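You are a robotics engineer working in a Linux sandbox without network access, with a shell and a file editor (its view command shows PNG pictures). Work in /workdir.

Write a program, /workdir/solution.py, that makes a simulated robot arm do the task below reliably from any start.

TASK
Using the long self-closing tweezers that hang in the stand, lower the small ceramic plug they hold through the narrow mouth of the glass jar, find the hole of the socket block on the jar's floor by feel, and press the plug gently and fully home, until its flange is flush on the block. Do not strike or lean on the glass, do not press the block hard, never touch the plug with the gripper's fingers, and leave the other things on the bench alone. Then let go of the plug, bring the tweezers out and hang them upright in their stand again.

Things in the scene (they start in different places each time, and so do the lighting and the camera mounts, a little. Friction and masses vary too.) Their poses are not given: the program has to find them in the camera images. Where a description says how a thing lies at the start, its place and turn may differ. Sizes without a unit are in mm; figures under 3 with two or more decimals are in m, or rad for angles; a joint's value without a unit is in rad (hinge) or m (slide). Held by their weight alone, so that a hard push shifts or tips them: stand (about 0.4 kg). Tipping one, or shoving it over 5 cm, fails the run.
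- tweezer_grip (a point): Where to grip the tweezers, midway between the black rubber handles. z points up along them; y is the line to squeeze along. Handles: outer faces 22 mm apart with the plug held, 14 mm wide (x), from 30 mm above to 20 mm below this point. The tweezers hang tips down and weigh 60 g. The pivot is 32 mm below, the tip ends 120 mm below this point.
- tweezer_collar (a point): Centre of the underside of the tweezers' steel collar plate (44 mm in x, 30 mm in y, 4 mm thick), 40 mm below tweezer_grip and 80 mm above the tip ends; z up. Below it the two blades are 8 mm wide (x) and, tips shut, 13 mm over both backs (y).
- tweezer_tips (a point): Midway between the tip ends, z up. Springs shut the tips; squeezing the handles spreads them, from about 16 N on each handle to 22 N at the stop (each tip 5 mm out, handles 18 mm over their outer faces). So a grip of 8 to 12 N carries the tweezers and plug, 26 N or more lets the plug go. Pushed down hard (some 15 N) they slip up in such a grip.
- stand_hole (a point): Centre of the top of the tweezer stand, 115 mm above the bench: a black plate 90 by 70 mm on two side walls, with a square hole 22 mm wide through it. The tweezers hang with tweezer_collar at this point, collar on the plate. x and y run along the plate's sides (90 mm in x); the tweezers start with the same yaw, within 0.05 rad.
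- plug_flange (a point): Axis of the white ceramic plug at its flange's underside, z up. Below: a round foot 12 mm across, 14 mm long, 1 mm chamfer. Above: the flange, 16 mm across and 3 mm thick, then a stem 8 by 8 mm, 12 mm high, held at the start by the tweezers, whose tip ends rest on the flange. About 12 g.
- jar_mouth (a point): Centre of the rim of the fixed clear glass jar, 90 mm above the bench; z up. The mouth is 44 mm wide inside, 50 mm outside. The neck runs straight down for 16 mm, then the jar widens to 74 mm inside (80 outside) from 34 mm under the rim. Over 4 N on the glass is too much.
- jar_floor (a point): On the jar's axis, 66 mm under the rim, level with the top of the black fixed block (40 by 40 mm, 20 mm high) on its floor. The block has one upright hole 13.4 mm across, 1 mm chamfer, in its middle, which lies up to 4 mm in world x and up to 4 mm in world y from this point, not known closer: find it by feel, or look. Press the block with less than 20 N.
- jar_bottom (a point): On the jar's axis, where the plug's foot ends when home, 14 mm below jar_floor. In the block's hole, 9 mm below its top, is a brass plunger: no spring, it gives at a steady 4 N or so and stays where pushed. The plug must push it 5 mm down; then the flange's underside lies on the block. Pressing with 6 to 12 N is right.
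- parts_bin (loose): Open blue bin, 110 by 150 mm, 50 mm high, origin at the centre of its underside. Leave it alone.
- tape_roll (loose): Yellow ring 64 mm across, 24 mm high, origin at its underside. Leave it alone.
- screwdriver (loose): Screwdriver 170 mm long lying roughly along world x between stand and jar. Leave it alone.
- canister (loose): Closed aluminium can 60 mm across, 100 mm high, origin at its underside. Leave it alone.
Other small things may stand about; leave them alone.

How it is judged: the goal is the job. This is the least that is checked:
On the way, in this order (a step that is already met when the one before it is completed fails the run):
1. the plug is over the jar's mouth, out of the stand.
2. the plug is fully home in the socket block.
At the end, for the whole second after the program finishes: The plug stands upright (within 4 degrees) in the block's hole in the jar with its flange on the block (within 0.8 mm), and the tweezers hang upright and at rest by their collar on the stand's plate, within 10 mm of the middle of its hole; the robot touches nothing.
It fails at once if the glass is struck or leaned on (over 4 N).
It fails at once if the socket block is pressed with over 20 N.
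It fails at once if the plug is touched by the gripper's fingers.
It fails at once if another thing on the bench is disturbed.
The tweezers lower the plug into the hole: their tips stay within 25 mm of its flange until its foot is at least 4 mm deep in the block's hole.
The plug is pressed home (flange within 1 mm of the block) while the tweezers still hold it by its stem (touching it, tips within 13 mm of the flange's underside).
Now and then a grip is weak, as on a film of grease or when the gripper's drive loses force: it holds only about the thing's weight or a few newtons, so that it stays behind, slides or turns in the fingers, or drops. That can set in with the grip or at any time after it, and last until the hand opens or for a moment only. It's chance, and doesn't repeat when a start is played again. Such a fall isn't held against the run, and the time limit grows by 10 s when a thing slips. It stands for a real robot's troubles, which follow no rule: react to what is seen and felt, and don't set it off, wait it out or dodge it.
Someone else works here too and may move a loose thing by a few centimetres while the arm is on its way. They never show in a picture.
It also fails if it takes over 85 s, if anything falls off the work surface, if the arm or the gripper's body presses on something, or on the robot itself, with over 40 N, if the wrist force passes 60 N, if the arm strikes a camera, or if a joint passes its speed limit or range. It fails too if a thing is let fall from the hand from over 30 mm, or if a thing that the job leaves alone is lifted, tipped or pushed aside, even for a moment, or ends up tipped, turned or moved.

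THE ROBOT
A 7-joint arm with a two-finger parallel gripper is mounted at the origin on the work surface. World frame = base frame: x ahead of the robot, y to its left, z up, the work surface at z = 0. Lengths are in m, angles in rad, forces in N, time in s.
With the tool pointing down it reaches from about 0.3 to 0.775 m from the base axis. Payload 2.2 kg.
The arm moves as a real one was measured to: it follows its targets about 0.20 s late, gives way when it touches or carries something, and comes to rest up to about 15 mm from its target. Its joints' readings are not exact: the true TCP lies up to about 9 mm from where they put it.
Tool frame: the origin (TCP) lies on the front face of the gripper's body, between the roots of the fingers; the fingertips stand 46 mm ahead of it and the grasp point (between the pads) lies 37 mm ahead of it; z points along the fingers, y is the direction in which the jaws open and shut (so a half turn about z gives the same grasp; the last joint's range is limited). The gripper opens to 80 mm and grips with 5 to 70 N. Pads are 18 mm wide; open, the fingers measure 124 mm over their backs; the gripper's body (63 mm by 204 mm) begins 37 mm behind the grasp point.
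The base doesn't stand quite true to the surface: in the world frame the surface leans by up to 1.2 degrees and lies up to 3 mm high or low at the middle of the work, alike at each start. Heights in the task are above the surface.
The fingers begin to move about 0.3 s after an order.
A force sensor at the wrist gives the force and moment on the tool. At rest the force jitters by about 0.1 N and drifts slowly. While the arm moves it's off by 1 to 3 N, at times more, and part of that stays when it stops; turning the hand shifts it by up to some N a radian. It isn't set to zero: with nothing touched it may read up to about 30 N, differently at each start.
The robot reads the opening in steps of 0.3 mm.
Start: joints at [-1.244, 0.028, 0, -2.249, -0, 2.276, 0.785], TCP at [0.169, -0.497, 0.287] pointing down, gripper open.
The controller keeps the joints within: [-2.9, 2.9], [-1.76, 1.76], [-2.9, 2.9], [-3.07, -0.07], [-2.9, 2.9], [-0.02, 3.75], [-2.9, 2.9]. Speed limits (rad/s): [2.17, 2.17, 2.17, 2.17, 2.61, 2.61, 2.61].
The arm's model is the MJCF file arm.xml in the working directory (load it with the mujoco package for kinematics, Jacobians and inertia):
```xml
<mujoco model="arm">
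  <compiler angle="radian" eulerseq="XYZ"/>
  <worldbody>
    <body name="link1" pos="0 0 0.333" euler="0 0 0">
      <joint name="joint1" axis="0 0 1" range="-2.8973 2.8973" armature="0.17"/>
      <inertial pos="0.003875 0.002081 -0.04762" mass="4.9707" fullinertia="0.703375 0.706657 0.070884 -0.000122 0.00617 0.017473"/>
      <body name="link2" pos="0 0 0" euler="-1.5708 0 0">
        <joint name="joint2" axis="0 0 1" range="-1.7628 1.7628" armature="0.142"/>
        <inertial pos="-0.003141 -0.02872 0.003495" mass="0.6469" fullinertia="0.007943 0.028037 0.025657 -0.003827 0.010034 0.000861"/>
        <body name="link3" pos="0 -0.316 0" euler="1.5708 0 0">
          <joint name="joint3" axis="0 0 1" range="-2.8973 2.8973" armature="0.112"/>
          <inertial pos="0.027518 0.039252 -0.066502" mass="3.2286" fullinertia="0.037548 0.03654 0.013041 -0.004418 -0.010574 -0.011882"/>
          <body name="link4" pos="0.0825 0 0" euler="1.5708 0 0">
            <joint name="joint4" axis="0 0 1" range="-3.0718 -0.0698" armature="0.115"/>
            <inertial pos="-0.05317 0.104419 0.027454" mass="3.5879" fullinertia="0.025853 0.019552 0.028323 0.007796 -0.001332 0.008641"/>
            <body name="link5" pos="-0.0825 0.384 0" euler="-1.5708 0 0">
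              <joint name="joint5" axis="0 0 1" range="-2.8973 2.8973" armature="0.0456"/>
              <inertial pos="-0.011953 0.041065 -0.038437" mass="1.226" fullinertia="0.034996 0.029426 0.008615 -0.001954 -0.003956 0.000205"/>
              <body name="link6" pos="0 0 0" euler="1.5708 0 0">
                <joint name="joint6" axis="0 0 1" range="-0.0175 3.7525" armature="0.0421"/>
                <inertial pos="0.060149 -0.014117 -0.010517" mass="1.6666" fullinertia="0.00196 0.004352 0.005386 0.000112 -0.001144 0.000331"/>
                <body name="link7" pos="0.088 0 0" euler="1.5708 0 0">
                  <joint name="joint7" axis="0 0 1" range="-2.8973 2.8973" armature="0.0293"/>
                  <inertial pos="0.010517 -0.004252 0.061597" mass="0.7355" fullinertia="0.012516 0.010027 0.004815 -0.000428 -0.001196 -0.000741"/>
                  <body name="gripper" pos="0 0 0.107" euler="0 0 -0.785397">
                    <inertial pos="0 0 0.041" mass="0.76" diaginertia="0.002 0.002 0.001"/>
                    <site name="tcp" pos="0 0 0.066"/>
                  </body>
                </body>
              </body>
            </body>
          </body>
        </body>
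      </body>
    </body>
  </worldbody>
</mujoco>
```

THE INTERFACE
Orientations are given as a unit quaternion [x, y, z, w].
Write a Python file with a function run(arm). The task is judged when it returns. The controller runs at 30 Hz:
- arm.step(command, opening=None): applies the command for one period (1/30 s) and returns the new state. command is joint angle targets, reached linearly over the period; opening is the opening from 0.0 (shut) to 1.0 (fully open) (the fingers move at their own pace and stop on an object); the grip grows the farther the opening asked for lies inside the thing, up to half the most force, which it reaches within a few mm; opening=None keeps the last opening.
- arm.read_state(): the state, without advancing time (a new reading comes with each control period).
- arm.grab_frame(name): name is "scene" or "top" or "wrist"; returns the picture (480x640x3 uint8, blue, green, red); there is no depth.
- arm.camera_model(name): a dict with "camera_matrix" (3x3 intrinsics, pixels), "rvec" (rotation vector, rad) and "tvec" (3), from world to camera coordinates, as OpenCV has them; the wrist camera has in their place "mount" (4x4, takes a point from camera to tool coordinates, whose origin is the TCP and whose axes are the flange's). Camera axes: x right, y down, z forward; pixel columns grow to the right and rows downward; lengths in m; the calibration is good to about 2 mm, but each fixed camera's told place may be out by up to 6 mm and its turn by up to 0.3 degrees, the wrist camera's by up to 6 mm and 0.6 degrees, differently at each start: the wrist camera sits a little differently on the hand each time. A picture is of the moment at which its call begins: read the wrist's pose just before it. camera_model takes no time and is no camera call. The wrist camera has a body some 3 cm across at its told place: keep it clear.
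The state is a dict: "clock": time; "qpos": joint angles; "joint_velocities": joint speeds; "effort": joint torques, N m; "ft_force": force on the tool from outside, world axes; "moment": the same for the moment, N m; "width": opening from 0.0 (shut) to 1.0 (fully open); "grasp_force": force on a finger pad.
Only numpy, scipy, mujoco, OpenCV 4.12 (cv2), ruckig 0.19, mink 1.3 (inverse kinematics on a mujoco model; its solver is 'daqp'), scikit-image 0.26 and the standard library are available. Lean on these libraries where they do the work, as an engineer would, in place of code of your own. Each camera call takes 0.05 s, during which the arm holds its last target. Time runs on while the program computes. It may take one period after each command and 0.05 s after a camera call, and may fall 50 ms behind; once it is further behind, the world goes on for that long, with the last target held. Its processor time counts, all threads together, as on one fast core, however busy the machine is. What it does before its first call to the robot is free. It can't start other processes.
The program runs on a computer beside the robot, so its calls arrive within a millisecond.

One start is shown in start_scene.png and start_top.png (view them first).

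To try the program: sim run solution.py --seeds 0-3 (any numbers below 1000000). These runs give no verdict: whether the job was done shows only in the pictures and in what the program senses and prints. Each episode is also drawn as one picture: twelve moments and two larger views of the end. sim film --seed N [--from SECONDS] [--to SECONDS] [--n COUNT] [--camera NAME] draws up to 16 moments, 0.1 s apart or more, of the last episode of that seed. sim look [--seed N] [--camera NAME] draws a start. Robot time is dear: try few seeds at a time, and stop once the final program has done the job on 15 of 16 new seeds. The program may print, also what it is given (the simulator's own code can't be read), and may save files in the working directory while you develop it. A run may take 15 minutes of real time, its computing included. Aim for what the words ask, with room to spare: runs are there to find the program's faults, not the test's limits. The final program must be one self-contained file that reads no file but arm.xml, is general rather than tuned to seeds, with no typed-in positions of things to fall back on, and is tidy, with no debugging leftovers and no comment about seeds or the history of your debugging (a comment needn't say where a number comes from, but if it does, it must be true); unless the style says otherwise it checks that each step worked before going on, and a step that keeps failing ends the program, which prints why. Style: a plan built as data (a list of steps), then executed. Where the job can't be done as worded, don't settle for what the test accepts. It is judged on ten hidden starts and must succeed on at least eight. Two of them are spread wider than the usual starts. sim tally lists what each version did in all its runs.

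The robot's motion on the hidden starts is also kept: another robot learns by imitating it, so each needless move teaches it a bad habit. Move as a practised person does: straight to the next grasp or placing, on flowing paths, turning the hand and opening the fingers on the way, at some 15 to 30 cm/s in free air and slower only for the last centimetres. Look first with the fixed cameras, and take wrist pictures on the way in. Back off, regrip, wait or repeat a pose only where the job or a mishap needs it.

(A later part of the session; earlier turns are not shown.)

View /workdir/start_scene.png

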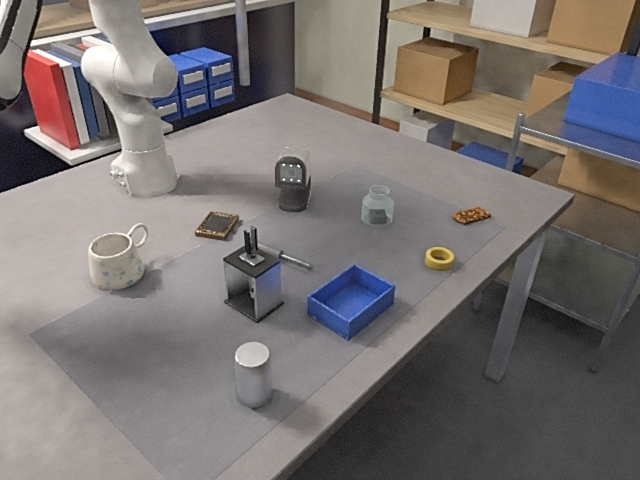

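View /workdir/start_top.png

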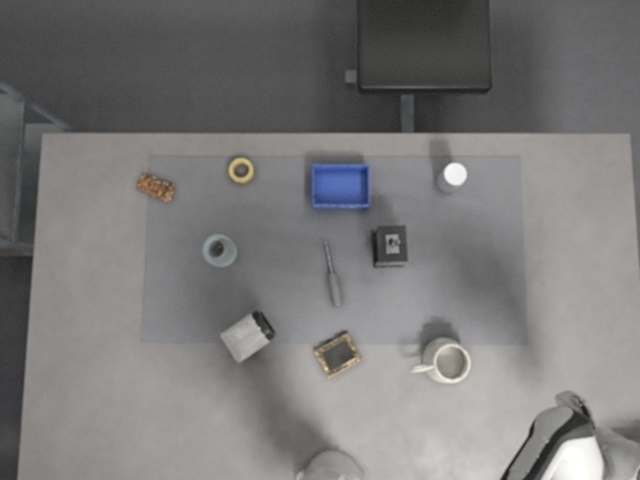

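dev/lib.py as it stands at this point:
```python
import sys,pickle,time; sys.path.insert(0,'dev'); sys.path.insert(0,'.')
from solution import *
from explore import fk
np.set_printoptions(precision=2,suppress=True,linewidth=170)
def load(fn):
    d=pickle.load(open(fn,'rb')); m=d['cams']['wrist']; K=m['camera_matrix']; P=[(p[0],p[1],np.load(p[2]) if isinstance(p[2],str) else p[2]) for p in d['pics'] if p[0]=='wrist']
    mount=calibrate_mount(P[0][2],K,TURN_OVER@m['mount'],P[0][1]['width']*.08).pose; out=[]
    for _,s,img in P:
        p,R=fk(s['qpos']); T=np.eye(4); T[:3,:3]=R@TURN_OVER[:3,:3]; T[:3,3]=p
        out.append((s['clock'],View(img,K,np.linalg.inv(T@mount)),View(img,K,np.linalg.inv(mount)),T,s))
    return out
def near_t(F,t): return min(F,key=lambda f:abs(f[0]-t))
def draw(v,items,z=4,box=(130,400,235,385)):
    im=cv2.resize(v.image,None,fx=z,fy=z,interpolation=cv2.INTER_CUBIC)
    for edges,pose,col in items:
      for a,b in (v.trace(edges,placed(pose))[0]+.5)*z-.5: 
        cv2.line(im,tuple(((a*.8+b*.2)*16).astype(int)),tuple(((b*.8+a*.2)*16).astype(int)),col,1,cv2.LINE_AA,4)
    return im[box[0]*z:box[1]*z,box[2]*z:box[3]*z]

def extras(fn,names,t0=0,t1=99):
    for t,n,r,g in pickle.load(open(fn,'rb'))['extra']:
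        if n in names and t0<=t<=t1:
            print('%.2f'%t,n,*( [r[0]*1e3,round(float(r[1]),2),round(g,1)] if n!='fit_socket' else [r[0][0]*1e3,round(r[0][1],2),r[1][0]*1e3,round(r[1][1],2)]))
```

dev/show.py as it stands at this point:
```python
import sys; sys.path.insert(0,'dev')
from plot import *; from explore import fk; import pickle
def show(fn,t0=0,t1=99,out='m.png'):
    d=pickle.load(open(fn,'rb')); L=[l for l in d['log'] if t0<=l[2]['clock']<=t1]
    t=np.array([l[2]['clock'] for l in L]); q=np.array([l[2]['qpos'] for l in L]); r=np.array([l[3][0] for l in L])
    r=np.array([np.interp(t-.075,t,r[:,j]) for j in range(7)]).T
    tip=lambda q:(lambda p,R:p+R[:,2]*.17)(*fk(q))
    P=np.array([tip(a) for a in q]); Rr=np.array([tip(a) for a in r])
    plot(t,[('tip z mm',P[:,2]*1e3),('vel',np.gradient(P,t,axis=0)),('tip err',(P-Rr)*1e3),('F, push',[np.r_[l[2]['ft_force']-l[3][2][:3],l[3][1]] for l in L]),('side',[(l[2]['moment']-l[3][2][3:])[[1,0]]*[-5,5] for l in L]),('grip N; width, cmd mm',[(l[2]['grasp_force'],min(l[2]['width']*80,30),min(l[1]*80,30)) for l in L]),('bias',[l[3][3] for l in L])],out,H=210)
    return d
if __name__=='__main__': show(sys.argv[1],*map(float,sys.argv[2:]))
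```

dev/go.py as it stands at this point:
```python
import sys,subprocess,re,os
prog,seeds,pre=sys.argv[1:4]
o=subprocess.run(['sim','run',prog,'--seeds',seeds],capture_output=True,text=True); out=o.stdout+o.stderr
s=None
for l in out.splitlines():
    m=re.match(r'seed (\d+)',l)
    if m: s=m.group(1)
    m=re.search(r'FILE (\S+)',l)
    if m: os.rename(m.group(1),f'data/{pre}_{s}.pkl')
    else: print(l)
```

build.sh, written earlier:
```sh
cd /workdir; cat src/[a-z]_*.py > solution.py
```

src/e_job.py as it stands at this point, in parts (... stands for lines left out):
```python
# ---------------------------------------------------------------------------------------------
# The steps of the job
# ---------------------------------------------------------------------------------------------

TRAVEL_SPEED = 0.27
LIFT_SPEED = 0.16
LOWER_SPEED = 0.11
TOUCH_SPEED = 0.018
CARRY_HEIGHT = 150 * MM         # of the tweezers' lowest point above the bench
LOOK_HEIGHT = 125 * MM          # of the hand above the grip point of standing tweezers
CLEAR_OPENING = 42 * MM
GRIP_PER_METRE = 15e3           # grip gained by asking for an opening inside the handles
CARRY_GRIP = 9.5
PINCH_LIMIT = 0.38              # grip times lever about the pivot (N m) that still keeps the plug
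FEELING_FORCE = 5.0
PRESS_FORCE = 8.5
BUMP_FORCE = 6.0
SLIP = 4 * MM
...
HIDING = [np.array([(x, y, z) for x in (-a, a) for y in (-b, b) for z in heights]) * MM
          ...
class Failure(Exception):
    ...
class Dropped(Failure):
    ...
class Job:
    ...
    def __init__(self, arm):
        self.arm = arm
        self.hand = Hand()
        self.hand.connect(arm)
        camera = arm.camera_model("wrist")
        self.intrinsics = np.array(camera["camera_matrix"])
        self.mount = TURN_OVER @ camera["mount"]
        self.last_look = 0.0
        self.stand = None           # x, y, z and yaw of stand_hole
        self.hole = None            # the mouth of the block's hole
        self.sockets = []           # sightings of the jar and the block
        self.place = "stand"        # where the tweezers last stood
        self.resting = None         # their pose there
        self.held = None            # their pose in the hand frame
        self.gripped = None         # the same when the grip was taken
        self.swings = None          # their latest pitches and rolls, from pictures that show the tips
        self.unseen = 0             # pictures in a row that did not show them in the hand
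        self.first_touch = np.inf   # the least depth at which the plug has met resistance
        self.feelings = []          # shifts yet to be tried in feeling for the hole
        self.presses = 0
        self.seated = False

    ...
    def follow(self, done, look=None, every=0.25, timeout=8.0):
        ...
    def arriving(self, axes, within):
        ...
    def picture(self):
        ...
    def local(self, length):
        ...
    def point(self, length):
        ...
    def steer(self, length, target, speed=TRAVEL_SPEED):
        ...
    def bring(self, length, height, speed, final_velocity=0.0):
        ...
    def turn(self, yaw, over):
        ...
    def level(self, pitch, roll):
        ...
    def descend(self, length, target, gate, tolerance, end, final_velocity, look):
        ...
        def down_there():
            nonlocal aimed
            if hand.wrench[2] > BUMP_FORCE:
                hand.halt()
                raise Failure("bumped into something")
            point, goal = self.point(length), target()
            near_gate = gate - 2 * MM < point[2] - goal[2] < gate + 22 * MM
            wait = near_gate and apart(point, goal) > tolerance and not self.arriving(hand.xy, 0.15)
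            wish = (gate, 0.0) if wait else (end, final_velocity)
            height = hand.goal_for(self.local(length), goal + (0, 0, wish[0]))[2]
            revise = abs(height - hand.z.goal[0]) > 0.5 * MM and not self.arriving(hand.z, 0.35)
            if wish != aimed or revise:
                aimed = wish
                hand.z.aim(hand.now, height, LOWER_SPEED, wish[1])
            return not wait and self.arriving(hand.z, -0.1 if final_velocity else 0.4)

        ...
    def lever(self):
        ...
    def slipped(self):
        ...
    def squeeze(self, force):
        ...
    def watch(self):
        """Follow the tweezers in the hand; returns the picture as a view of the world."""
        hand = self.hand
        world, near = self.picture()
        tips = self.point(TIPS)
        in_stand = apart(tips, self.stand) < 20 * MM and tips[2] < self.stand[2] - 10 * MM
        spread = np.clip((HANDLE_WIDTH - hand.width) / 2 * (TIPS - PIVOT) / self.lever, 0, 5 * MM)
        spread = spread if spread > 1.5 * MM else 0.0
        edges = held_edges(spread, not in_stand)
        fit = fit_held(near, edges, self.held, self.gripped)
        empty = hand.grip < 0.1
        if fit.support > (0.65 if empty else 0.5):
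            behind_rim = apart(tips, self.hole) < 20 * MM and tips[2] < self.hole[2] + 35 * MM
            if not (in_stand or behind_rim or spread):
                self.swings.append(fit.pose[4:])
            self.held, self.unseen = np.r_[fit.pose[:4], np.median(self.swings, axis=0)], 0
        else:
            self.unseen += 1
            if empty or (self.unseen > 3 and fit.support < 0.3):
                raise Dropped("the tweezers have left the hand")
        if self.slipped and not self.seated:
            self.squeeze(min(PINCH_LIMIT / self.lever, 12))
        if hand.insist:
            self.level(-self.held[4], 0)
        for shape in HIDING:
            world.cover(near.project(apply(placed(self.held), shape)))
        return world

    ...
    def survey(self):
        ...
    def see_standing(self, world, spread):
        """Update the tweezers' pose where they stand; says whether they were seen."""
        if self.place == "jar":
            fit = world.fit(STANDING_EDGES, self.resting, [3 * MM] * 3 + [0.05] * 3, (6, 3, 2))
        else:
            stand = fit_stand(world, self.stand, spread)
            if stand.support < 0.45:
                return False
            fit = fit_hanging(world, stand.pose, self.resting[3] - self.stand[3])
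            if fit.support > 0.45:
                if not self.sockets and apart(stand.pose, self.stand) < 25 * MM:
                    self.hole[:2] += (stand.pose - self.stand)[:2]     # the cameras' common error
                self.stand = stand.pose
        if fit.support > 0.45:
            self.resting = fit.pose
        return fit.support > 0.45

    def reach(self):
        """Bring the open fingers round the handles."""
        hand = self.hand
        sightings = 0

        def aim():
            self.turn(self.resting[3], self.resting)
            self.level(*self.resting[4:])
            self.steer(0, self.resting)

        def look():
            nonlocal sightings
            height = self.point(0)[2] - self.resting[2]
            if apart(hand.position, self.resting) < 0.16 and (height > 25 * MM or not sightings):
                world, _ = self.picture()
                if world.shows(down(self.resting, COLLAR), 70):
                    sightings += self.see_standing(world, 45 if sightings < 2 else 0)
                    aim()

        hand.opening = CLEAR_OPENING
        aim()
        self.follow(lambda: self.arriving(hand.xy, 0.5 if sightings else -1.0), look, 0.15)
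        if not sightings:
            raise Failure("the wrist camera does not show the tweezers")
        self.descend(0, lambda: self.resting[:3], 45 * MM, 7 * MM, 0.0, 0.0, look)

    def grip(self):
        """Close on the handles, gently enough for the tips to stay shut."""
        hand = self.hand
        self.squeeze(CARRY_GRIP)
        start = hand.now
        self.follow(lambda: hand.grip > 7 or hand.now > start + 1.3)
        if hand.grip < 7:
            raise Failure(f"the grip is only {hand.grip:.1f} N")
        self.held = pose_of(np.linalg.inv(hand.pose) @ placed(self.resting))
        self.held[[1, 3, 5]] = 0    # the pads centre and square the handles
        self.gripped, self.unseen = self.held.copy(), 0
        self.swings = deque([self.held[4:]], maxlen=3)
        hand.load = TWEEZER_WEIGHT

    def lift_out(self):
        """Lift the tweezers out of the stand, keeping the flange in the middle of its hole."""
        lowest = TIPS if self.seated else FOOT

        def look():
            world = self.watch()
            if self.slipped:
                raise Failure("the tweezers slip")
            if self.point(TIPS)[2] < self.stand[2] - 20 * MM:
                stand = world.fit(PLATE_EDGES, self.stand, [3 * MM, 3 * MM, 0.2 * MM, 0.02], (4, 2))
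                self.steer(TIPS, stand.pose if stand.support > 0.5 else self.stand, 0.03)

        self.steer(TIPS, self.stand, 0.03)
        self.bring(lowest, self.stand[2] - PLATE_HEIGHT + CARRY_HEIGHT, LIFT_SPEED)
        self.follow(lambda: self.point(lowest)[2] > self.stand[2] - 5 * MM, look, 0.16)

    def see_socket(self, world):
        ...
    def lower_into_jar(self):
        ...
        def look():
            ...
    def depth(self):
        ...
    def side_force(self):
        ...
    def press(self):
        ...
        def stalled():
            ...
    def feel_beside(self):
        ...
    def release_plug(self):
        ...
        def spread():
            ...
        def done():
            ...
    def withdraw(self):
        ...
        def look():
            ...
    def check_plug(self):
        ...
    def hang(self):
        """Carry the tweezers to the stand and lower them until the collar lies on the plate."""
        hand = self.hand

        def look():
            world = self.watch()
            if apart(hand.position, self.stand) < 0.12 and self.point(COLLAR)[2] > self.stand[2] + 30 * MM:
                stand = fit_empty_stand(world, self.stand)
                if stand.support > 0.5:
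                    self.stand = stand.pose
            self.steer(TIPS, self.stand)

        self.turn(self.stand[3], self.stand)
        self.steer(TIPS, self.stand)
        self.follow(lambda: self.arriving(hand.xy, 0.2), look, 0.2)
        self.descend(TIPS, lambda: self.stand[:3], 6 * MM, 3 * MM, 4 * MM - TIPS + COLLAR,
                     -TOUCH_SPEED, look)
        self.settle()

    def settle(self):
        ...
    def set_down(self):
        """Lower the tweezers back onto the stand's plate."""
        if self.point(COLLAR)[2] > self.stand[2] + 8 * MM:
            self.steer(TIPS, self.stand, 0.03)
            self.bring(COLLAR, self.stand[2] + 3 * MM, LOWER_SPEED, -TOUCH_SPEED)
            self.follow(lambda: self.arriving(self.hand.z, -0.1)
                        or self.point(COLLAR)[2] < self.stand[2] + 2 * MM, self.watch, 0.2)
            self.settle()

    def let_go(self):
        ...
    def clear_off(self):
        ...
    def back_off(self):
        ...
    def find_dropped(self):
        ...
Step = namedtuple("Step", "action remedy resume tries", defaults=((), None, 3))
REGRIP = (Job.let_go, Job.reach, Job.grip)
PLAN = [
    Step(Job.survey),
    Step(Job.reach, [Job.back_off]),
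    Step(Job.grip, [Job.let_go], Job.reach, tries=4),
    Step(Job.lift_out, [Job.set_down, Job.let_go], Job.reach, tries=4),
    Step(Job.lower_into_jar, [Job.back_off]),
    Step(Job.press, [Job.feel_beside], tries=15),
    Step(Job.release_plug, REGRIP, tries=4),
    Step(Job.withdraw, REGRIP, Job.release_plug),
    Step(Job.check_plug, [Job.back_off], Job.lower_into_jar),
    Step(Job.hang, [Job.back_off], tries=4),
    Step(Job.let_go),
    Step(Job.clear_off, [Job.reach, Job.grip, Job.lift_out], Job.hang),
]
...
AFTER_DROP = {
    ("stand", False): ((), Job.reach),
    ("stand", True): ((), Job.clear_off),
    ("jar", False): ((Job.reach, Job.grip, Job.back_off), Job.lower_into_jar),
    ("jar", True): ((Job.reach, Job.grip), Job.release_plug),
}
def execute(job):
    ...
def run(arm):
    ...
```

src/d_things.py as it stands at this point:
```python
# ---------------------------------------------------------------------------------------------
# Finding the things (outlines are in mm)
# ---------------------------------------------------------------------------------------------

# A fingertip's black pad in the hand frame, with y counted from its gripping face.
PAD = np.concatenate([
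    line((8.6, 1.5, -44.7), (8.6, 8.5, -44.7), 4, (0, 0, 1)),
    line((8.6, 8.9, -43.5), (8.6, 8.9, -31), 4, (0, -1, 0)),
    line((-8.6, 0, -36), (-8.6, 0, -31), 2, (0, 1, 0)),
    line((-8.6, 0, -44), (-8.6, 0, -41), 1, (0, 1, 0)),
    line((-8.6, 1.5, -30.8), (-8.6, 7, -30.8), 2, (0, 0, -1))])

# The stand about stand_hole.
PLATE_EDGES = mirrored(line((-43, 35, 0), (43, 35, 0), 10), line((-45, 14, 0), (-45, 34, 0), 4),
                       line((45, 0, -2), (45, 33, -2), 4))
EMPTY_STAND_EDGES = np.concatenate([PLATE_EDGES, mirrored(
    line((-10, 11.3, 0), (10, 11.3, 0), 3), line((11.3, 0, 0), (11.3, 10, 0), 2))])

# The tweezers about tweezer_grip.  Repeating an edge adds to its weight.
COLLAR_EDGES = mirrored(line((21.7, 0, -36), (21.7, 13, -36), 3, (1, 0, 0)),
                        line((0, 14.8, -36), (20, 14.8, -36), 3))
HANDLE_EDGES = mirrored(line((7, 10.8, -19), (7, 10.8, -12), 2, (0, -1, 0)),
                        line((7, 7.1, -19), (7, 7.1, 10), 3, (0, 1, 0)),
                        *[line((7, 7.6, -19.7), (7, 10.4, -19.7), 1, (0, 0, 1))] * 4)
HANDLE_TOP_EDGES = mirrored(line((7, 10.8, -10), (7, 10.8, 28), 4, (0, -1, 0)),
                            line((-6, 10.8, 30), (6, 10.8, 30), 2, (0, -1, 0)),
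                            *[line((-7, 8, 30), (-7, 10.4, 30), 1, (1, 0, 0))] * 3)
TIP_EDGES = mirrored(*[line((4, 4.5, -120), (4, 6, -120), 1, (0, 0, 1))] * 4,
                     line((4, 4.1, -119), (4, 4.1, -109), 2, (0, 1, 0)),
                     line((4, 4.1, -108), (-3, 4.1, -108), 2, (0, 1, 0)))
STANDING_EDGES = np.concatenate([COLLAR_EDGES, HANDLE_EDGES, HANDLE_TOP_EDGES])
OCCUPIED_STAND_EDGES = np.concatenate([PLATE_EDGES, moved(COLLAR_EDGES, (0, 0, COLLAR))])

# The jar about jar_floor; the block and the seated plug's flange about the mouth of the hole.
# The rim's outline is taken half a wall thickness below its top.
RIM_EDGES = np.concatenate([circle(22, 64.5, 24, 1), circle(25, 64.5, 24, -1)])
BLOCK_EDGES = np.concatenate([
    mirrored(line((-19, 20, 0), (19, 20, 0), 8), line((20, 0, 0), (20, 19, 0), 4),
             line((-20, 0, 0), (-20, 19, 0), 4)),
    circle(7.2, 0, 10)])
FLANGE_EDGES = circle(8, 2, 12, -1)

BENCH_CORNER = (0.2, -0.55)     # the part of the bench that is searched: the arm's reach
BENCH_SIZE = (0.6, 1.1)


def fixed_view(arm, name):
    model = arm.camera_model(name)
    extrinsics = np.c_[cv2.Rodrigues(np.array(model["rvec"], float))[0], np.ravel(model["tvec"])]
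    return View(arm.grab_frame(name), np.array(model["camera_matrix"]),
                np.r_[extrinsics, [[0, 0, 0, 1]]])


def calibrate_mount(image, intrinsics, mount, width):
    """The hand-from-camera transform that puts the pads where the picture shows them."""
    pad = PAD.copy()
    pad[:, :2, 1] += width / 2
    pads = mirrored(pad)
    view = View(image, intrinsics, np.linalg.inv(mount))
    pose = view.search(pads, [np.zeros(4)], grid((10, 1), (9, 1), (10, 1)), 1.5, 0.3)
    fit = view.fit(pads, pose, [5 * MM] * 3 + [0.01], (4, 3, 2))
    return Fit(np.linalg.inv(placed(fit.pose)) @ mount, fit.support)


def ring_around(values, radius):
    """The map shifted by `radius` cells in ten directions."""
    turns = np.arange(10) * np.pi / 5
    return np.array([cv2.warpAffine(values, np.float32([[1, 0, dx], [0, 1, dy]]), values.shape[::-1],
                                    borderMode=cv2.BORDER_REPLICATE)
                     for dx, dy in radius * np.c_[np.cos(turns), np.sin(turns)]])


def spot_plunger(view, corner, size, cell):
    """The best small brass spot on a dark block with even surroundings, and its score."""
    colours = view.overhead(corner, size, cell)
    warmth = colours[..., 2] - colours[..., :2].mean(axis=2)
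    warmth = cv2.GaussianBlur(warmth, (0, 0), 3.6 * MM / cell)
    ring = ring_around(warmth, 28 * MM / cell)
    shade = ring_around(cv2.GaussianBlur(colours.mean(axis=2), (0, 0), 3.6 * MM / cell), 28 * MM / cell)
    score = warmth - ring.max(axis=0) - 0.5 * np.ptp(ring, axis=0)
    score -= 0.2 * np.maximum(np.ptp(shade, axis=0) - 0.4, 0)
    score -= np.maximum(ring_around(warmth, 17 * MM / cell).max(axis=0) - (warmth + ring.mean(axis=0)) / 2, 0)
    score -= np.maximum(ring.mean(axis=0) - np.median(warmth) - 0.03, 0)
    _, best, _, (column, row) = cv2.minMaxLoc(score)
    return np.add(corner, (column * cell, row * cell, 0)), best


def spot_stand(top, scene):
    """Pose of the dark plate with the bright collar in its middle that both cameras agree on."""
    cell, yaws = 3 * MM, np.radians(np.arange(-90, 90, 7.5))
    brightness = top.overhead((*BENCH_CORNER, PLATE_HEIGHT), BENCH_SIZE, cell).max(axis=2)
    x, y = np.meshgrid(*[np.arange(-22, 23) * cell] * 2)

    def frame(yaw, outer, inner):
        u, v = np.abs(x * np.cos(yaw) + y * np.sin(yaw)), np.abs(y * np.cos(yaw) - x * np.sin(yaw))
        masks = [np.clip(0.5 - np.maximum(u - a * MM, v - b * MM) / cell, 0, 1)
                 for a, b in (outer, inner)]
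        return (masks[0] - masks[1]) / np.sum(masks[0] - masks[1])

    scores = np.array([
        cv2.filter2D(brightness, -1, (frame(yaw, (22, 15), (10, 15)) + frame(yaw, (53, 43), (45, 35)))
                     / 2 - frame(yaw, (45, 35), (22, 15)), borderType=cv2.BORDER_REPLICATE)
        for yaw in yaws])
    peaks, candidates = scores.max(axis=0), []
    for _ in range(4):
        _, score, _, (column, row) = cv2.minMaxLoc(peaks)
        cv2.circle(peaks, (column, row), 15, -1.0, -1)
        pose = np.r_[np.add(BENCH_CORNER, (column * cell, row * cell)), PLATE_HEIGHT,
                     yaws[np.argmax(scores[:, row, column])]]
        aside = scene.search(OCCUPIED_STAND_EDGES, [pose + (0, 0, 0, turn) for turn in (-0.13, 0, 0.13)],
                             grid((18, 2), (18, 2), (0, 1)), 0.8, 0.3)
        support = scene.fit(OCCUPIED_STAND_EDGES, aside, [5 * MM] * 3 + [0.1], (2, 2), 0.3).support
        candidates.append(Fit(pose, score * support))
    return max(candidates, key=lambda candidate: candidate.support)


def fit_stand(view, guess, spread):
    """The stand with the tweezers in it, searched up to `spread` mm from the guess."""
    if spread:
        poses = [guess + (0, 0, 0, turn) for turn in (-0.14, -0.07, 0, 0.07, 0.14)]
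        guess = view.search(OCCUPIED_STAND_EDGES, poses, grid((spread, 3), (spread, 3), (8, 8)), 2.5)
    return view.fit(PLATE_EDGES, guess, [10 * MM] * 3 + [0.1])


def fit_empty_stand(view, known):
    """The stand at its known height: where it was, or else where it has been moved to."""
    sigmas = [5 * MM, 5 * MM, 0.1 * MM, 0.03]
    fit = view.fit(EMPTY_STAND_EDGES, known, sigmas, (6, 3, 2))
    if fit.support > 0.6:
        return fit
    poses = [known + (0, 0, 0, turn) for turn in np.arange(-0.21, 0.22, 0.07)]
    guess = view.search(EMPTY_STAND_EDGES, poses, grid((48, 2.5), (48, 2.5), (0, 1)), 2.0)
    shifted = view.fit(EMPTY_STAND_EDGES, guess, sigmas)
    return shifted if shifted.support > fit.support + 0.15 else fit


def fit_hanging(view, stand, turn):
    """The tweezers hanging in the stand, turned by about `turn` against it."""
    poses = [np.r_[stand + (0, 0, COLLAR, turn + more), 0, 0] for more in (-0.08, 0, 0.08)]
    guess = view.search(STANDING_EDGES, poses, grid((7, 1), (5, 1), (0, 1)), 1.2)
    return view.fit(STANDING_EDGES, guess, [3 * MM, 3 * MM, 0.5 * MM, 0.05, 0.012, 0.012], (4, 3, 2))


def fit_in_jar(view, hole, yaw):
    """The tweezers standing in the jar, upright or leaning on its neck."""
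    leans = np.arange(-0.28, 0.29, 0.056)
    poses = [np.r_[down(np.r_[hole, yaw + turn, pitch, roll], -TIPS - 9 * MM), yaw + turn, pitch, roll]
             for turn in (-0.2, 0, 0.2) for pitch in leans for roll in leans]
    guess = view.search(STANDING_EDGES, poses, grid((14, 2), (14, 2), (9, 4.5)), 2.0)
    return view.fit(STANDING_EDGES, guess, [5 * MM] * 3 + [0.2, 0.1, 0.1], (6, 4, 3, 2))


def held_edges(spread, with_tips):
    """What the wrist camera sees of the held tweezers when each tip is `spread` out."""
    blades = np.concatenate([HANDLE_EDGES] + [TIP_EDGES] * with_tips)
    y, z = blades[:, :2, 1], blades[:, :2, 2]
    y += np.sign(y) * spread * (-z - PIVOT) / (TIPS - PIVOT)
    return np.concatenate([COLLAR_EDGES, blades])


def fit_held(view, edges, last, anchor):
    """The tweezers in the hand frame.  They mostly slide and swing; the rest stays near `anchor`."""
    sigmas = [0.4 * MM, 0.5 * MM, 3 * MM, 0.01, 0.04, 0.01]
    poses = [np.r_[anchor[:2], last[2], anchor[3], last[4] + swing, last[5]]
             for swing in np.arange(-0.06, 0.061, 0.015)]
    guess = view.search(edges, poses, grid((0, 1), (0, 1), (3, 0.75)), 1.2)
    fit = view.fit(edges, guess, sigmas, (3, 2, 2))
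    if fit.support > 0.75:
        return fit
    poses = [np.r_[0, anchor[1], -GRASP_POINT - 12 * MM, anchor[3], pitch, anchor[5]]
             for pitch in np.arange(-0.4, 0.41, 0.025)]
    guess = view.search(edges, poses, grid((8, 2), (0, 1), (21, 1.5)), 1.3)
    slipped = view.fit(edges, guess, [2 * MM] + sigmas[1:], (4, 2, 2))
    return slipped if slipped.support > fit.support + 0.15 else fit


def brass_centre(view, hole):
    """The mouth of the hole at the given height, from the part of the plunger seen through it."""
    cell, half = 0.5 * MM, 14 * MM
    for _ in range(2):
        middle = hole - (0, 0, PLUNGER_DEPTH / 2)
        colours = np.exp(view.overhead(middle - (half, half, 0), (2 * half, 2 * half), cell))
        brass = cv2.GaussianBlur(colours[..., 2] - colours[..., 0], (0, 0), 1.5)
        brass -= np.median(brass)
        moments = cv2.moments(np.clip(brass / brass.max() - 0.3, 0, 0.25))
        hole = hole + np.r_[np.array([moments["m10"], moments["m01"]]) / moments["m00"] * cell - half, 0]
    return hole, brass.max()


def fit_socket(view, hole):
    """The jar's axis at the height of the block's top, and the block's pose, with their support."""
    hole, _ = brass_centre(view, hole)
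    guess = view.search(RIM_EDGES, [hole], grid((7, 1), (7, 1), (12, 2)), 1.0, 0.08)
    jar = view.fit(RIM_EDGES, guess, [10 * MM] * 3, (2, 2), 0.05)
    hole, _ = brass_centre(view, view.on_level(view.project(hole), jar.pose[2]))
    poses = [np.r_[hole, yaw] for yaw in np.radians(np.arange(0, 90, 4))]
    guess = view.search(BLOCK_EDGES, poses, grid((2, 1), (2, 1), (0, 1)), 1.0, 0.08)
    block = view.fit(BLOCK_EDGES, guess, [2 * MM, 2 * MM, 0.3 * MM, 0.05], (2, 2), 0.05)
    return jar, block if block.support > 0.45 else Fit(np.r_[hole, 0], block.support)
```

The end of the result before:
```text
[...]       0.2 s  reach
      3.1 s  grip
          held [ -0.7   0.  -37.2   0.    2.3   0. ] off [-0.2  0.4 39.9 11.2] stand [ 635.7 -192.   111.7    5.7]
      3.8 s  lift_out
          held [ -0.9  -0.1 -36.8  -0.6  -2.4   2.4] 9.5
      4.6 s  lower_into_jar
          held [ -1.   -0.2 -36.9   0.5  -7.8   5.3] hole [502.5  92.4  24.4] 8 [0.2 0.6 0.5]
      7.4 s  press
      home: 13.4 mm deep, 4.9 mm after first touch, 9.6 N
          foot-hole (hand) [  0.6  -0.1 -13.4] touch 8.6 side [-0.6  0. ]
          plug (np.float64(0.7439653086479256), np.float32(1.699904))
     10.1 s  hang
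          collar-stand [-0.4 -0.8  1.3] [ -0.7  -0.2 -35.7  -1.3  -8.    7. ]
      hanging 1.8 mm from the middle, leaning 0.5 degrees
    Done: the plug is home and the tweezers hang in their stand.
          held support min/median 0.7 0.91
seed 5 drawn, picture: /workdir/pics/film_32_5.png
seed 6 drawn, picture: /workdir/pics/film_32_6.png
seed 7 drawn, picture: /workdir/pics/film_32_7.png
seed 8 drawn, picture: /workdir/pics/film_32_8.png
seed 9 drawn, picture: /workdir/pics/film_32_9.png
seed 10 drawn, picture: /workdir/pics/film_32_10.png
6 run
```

```bash
cd /workdir; python - <<'E'
import sys; sys.path.insert(0,'dev')
from lib import *
from show import show
show('data/r_9.pkl')
ims=[]
for s in (3,5,6,7,8,9,10):
    F=load(f'data/r_{s}.pkl'); ex=pickle.load(open(f'data/r_{s}.pkl','rb'))['extra']
    st=[e for e in ex if e[1]=='fit_stand' and e[0]<6][-1][2][0]; held=np.median([e[2][0] for e in ex if e[1]=='fit_held' and 6<e[0]<7.2],0)
    f=min([f for f in F if f[0]<6.2 and f[4]['grasp_force']>5],key=lambda f:abs(f[3][2,3]-.157-st[2]+.002))
    p=f[1].fit(EMPTY_STAND_EDGES,st,[.005,.005,.0001,.02]); w=pose_of(f[3]@placed(held)); print(s,(down(w,.12)-p.pose[:3])@placed(st)[:3,:3]*1e3,round(p.support,2))
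    ims.append(draw(f[1],[],3,(170,300,265,355)))
cv2.imwrite('m2.png',np.hstack(ims))
E
```

View /workdir/m.png

View /workdir/m2.png

```text
3 [1.73 1.86 4.61] 0.65
5 [-0.65  2.72  4.66] 0.81
6 [1.21 2.07 3.82] 0.8
7 [-0.33  2.1   4.56] 0.79
8 [2.1  0.88 3.78] 0.77
9 [0.09 1.63 5.42] 0.79
10 [1.55 1.75 4.03] 0.83
```

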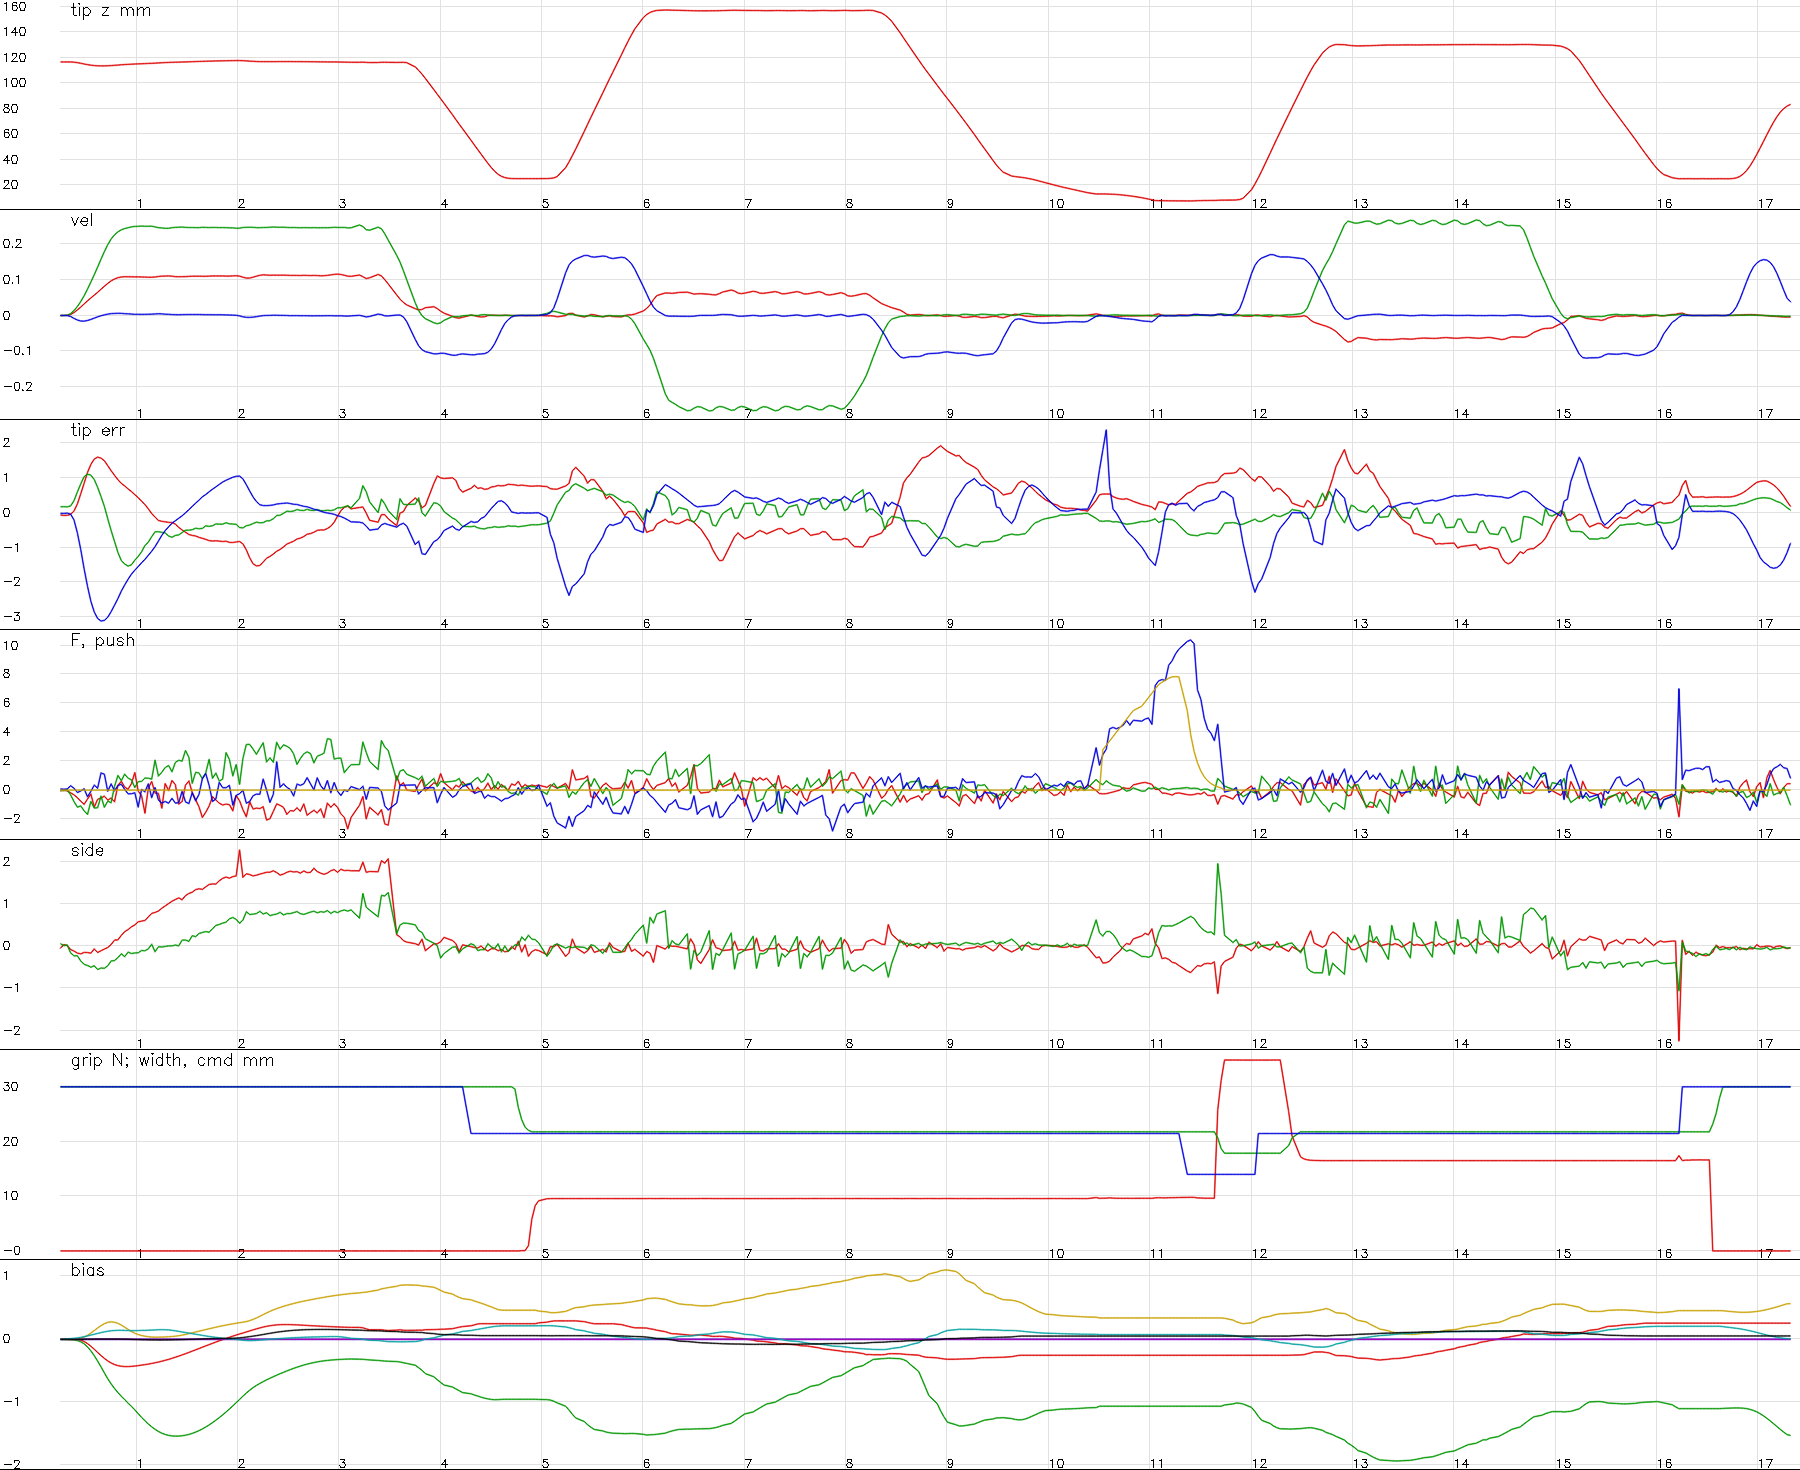

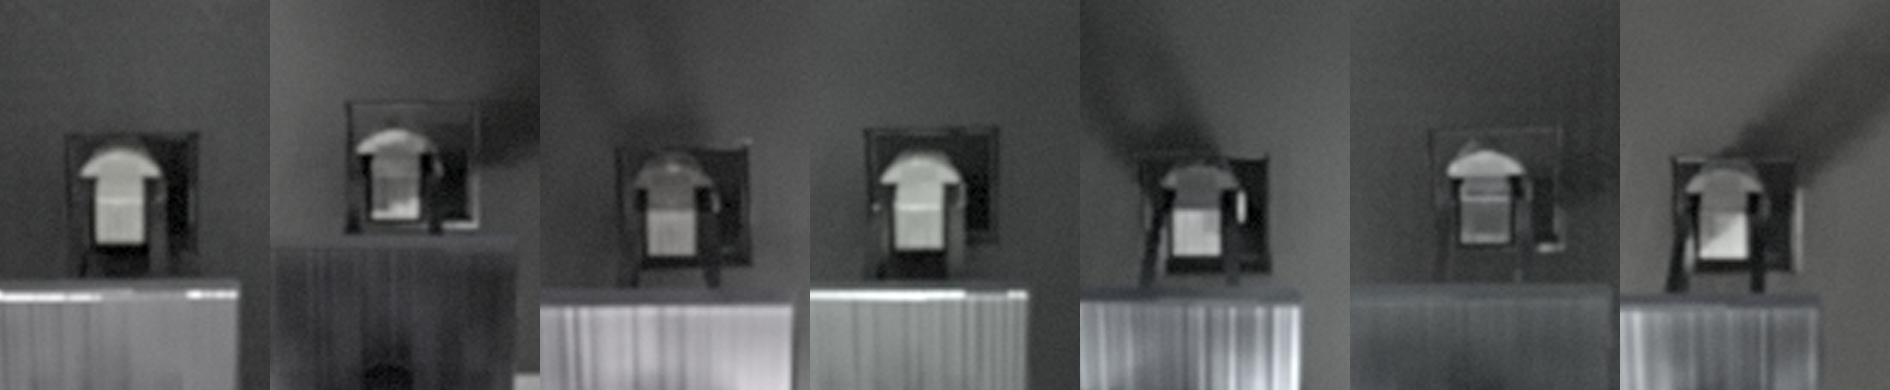

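```bash
cd /workdir; cat > dev/v9.py <<'E'
from lib import *
R=[]
for s in (3,5,6,7,8,9,10):
    F=load(f'data/r_{s}.pkl'); ex=pickle.load(open(f'data/r_{s}.pkl','rb'))['extra']
    sts=[e for e in ex if e[1]=='fit_stand' and e[0]<6]; hs=[e for e in ex if e[1]=='fit_hanging' and e[0]<6]
    st=sts[-1][2][0]; held=np.median([e[2][0] for e in ex if e[1]=='fit_held' and 6<e[0]<7.2],0)
    f=min([f for f in F if f[0]<6.2 and f[4]['grasp_force']>5],key=lambda f:abs(f[3][2,3]-.157-st[2]+.002))
    p=f[1].fit(EMPTY_STAND_EDGES,st,[.005,.005,.0001,.02]).pose
    g=[f for f in F if f[4]['grasp_force']>5][0]
    print('seed',s,'tips in hand',down(held,.12)[:2]*1e3,'held',held*1e3,'plate@cross-low',(p-st)[:2]*1e3)
    for a,b in list(zip(sts,hs))[1:]:
        v=near_t(F,a[0]-.06); o=[]
        for sg in (.012,.05):
            w=v[1].fit(STANDING_EDGES,b[2][0],[.003,.003,.0005,.05,sg,sg],(3,2,2)) if sg>.02 else Fit(*b[2])
            h=pose_of(np.linalg.inv(g[3])@placed(w.pose)); h[1]=0; o+=[(down(h,.12)-down(held,.12))[:2]*1e3]
        print('    h %.0f'%((v[3][2,3]-.077-st[2])*1e3),'plate err',(a[2][0]-p)[:2]*1e3,'tips err',*o,round(b[2][1],2))
E
python dev/v9.py
```

```text
seed 3 tips in hand [0.98 1.54] held [ -0.84   0.09 -35.64  -2.56 -15.13  12.19] plate@cross-low [ 0.03 -0.44]
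    h 89 plate err [ 0.51 -0.4 ] tips err [-3.58  0.08] [-4.11  0.71] 0.59
    h 89 plate err [ 0.08 -0.  ] tips err [0.35 0.04] [1.01 0.68] 0.8
    h 77 plate err [0.13 0.11] tips err [-0.37 -0.32] [0.11 0.25] 0.81
    h 58 plate err [0.19 0.28] tips err [-0.73 -0.08] [-0.47  0.43] 0.79
    h 38 plate err [-0.03  0.44] tips err [-0.87 -0.02] [-0.67  0.41] 0.79
seed 5 tips in hand [0.28 1.97] held [ -0.8   -0.09 -35.75  -0.68  -9.06  17.14] plate@cross-low [ 1.2  -0.23]
    h 91 plate err [-1.09 -1.08] tips err [ 1.03 -1.03] [ 1.45 -0.61] 0.79
    h 90 plate err [ 0.13 -0.2 ] tips err [ 0.28 -0.15] [0.34 0.4 ] 0.91
    h 79 plate err [-0.15 -0.02] tips err [ 0.32 -0.16] [0.7  0.66] 0.91
    h 59 plate err [-0.68  0.08] tips err [-0.07 -0.15] [0.4  0.36] 0.89
    h 38 plate err [-1.2   0.23] tips err [-0.19  0.07] [0.37 0.39] 0.83
seed 6 tips in hand [-0.45  0.85] held [ -0.85  -0.09 -36.92  -0.65  -3.33   7.86] plate@cross-low [-0.02 -0.44]
    h 98 plate err [-1.6  -2.72] tips err [-0.35 -0.71] [-0.57 -0.55] 0.52
    h 97 plate err [-0.56 -1.02] tips err [0.58 0.45] [0.59 1.1 ] 0.84
    h 86 plate err [-0.23 -0.26] tips err [ 0.04 -0.54] [-0.22 -0.39] 1.0
    h 66 plate err [-0.13  0.23] tips err [-0.27 -0.29] [-0.98 -0.06] 1.0
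    h 45 plate err [0.02 0.44] tips err [-0.35 -0.39] [-0.62 -0.17] 0.91
seed 7 tips in hand [-0.04  1.51] held [ -0.68   0.19 -35.84   2.02  -5.32  11.03] plate@cross-low [ 0.79 -0.12]
    h 91 plate err [ 0.49 -2.41] tips err [-1.31 -0.77] [-2.22  0.22] 0.43
    h 89 plate err [ 0.27 -0.34] tips err [-0.07  0.02] [-0.14  0.53] 0.63
    h 70 plate err [-0.29 -0.04] tips err [ 0.01 -0.35] [0.24 0.07] 0.82
    h 50 plate err [-0.79  0.12] tips err [-0.13 -0.19] [-0.06  0.35] 0.83
seed 8 tips in hand [-0.29 -0.63] held [ -0.45   0.27 -36.97   0.94  -1.32  -7.52] plate@cross-low [ 0.08 -0.95]
    h 99 plate err [ 0.36 -0.29] tips err [-0.73 -0.66] [-2.09 -0.99] 0.76
    h 87 plate err [ 0.2  -0.24] tips err [-0.14 -0.6 ] [-0.17 -0.97] 0.89
    h 67 plate err [-0.02  0.4 ] tips err [-0.7  -0.71] [-1.05 -1.  ] 0.87
    h 47 plate err [-0.08  0.95] tips err [-1.09 -0.42] [-2.25 -0.51] 0.87
seed 9 tips in hand [1.54 0.69] held [ -0.87   0.07 -35.61  -1.42 -20.07   5.19] plate@cross-low [ 0.58 -0.46]
    h 92 plate err [0.99 0.81] tips err [-0.2  -0.11] [0.02 0.24] 0.6
    h 91 plate err [0.51 0.25] tips err [ 0.94 -0.06] [1.95 0.16] 0.85
    h 79 plate err [ 0.19 -0.1 ] tips err [0.57 0.01] [1.73 0.3 ] 0.87
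    h 60 plate err [-0.2   0.11] tips err [0.29 0.06] [1.12 0.2 ] 0.91
    h 39 plate err [-0.58  0.46] tips err [-0.24  0.1 ] [0.47 0.19] 0.87
seed 10 tips in hand [-0.08  0.51] held [ -0.98  -0.15 -36.84  -0.37  -7.53   5.44] plate@cross-low [ 0.33 -0.5 ]
    h 98 plate err [-0.41 -0.57] tips err [ 0.03 -0.49] [ 0.15 -0.51] 0.86
    h 91 plate err [-0.27 -0.32] tips err [ 1.27 -0.41] [ 2.18 -0.37] 0.95
    h 69 plate err [-0.21  0.17] tips err [-0.64 -0.18] [-0.92 -0.12] 0.87
    h 48 plate err [-0.33  0.5 ] tips err [-0.91 -0.18] [-1.22 -0.09] 0.85
```

```bash
cd /workdir; python - <<'E'
s=open('src/e_job.py').read()
def rep(a,b):
    global s
    assert a in s,a
    s=s.replace(a,b)
rep("LIFT_SPEED = 0.16\nLOWER_SPEED = 0.11","LIFT_SPEED = 0.17\nLOWER_SPEED = 0.15")
rep("gate + 22 * MM","gate + 40 * MM")
rep('''        sightings = 0

        def aim():''','''        sightings = []              # the hand's height, and the stand and tweezers seen from it

        def aim():''')
rep("            nonlocal sightings\n            height","            height")
rep('''                if world.shows(down(self.resting, COLLAR), 70):
                    sightings += self.see_standing(world, 45 if sightings < 2 else 0)
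                    aim()''','''                if (world.shows(down(self.resting, COLLAR), 70)
                        and self.see_standing(world, 45 if len(sightings) < 2 else 0)):
                    sightings.append((height, self.stand, self.resting))
                    aim()''')
rep('''0.0, 0.0, look)
''','''0.0, 0.0, look)
        heights, stands, poses = map(np.array, zip(*sightings))
        self.resting = np.r_[self.resting[:4], np.median(poses[-3:, 4:], axis=0)]
        self.passage = stands[np.argmin(np.abs(heights - (TIPS - COLLAR)))]
''')
rep("        self.hole = None  ","        self.passage = None         # the same, seen from where the hand is as the flange passes it\n        self.hole = None  ")
rep("self.held[[1, 3, 5]] = 0 ","self.held[[1, 3]] = 0    ")
a=s.index("        def look():\n            world = self.watch()\n            if self.slipped:"); b=s.index("        self.bring(lowest")
s=s[:a]+'''        def look():
            self.watch()
            if self.slipped:
                raise Failure("the tweezers slip")

        self.steer(TIPS, self.passage, 0.03)
'''+s[b:]
rep('''            behind_rim = apart(tips, self.hole) < 20 * MM and tips[2] < self.hole[2] + 35 * MM
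            if not (in_stand or behind_rim or spread):
''','''            behind_rim = apart(tips, self.hole) < 20 * MM and tips[2] < self.hole[2] + 35 * MM
            over_plate = apart(tips, self.stand) < 75 * MM
            marked = abs(fit.pose[4] - self.held[4]) > 0.1 and fit.support > 0.7
            if marked or not (over_plate or behind_rim or spread):
''')
rep("from pictures that show the tips","from pictures that show them well")
rep('''                    self.stand = stand.pose
            self.steer(TIPS, self.stand)
''','''                    self.stand = stand.pose
            self.steer(np.clip(self.point(0)[2] - self.stand[2], COLLAR, TIPS), self.stand)
''')
rep("4 * MM - TIPS + COLLAR","7 * MM - TIPS + COLLAR")
rep("self.stand[2] + 3 * MM, LOWER_SPEED","self.stand[2] + 6 * MM, LOWER_SPEED"); rep("> self.stand[2] + 8 * MM:","> self.stand[2] + 9 * MM:"); rep("< self.stand[2] + 2 * MM","< self.stand[2] + 4 * MM")
open('src/e_job.py','w').write(s)
s=open('src/d_things.py').read()
rep("last[4] + swing, last[5]]","last[4] + swing, anchor[5]]")
open('src/d_things.py','w').write(s)
E
sh dev/build.sh
cat > dev/inject.py <<'E'
# development only: loosen the fingers to imitate a weak grip; the scenario is read from dev/scenario.json
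import json
sc=json.load(open('dev/scenario.json')); st=dict(on=None,over=False); step=arm.step; rs=arm.read_state
def fake(s):
    if st['on'] is not None and not st['over'] and sc.get('fake') and s['grasp_force']>.05: s=dict(s); s['grasp_force']=9.5
    return s
def step2(c,o):
    j=arm.job; h=j.hand
    if st['on'] is None and eval(sc['when'],dict(j=j,h=h,S=S,o=o*80,np=np)): st['on']=h.now; print('      >>> weak at %.2f'%h.now)
    if st['on'] is not None and not st['over']:
        if o*80>26 or h.now>st['on']+sc.get('for',99): st['over']=True
        else: o=max(o,sc['mm']/80)
    return fake(step(c,o))
arm.step=step2; arm.read_state=lambda:fake(rs())
if 'bias' in sc:
    f=S.Job.see_socket
    def g(j,w):
        if j.sockets and getattr(j,'b',0): j.hole=j.hole-np.array(sc['bias'])/1e3
        f(j,w); j.b=bool(j.sockets); j.hole=j.hole+np.array(sc['bias'])/1e3*j.b
    S.Job.see_socket=g
E
cat > dev/t.sh <<'E'
echo "$2" > dev/scenario.json; echo "=== $2"; python dev/go.py dev/dbg.py $1 i | grep -v -E "printed|^1 run"
E
sh dev/t.sh 6 '{"when":"o<23","mm":22.055,"fake":1}'; sh dev/t.sh 10 '{"when":"len(j.sockets)>2","mm":21.98,"fake":1}'
```

```text
=== {"when":"o<23","mm":22.055,"fake":1}
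seed 6: ran (17.17 s, 0.07 s of it while the program computed)
  peaks (forces smoothed over 0.04 s; joint_speed as a share of its limit): {'wrist_N': 9.66, 'joint_speed': 0.26}
      0.0 s  survey
      0.2 s  reach
      2.6 s  grip
          >>> weak at 2.60
          held [ -0.8   0.  -37.    0.    2.4   4.4] off [ -1.7  -0.8  39.9 -33. ] stand [ 500.8 -164.5  112.3 -343.7]
      3.2 s  lift_out
          held [ -5.9   0.1 -63.6  -1.1   2.4   4.4] 9.5
      failed: the tweezers slip
      3.6 s  set_down
      3.6 s  let_go
      4.0 s  reach
      4.5 s  grip
          held [  0.3   0.  -36.7   0.    3.4   1.4] off [ -0.3  -1.3  39.8 -25.3] stand [ 500.7 -164.6  112.6 -346.6]
      5.2 s  lift_out
          held [ -0.   -0.1 -36.   -1.    3.4   1.4] 9.5
      6.0 s  lower_into_jar
          held [ -0.1  -0.1 -36.   -1.   -3.9   5.2] hole [497.1 176.5  26.9] 5 [0.2 0.3 0.8]
      8.8 s  press
      home: 13.7 mm deep, 5.2 mm after first touch, 9.7 N
          foot-hole (hand) [  0.7   0.  -13.7] touch 8.5 side [-1.  -0.6]
     10.5 s  release_plug
     10.9 s  withdraw
     11.4 s  check_plug
          plug (np.float64(0.9900633324972116), np.float32(4.579308))
     11.6 s  hang
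          collar-stand [ 0.9 -0.6  0.4] [  0.3  -0.1 -36.1   0.4  -1.5   5.6]
     14.7 s  let_go
     15.1 s  clear_off
      hanging 1.4 mm from the middle, leaning 0.5 degrees
    Done: the plug is home and the tweezers hang in their stand.
          held support min/median 0.69 0.9
seed 6 drawn, picture: /workdir/pics/film_33_6.png
=== {"when":"len(j.sockets)>2","mm":21.98,"fake":1}
seed 10: ran (16.95 s, 0.07 s of it while the program computed)
  peaks (forces smoothed over 0.04 s; joint_speed as a share of its limit): {'wrist_N': 9.73, 'joint_speed': 0.33}
      0.0 s  survey
      0.2 s  reach
      3.1 s  grip
          held [ -0.7   0.  -36.9   0.    0.    2.5] off [ 0.   0.3 40.  12.6] stand [ 635.8 -192.1  111.8    5.2]
      3.8 s  lift_out
          held [ -0.8  -0.2 -36.3   0.4   0.    2.5] 9.5
      4.6 s  lower_into_jar
          >>> weak at 5.90
          held [ -1.   -0.2 -36.4   0.4  -5.8   6.5] hole [502.5  92.4  24.1] 7 [0.5 1.  0.4]
      7.2 s  press
      home: 13.2 mm deep, 5.2 mm after first touch, 10.3 N
          foot-hole (hand) [  0.1  -0.6 -13.2] touch 8.1 side [-1.  -0.5]
      8.9 s  release_plug
      failed: the tweezers have slipped
      9.2 s  let_go
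      9.6 s  reach
      9.6 s  grip
          held [ -0.1   0.  -35.8   0.   -7.7   8.4] off [-135.   283.1   35.9   16.9] stand [ 635.8 -192.1  111.8    5.2]
     10.3 s  release_plug
     10.7 s  withdraw
     11.2 s  check_plug
          plug (np.float64(0.9039133407803656), np.float32(1.871516))
     11.3 s  hang
          collar-stand [ 0.3 -0.9  0.5] [ -0.1  -0.1 -34.8  -3.  -11.6   9.4]
     14.5 s  let_go
     14.9 s  clear_off
      hanging 2.2 mm from the middle, leaning 0.5 degrees
    Done: the plug is home and the tweezers hang in their stand.
          held support min/median 0.71 0.91
seed 10 drawn, picture: /workdir/pics/film_34_10.png
```

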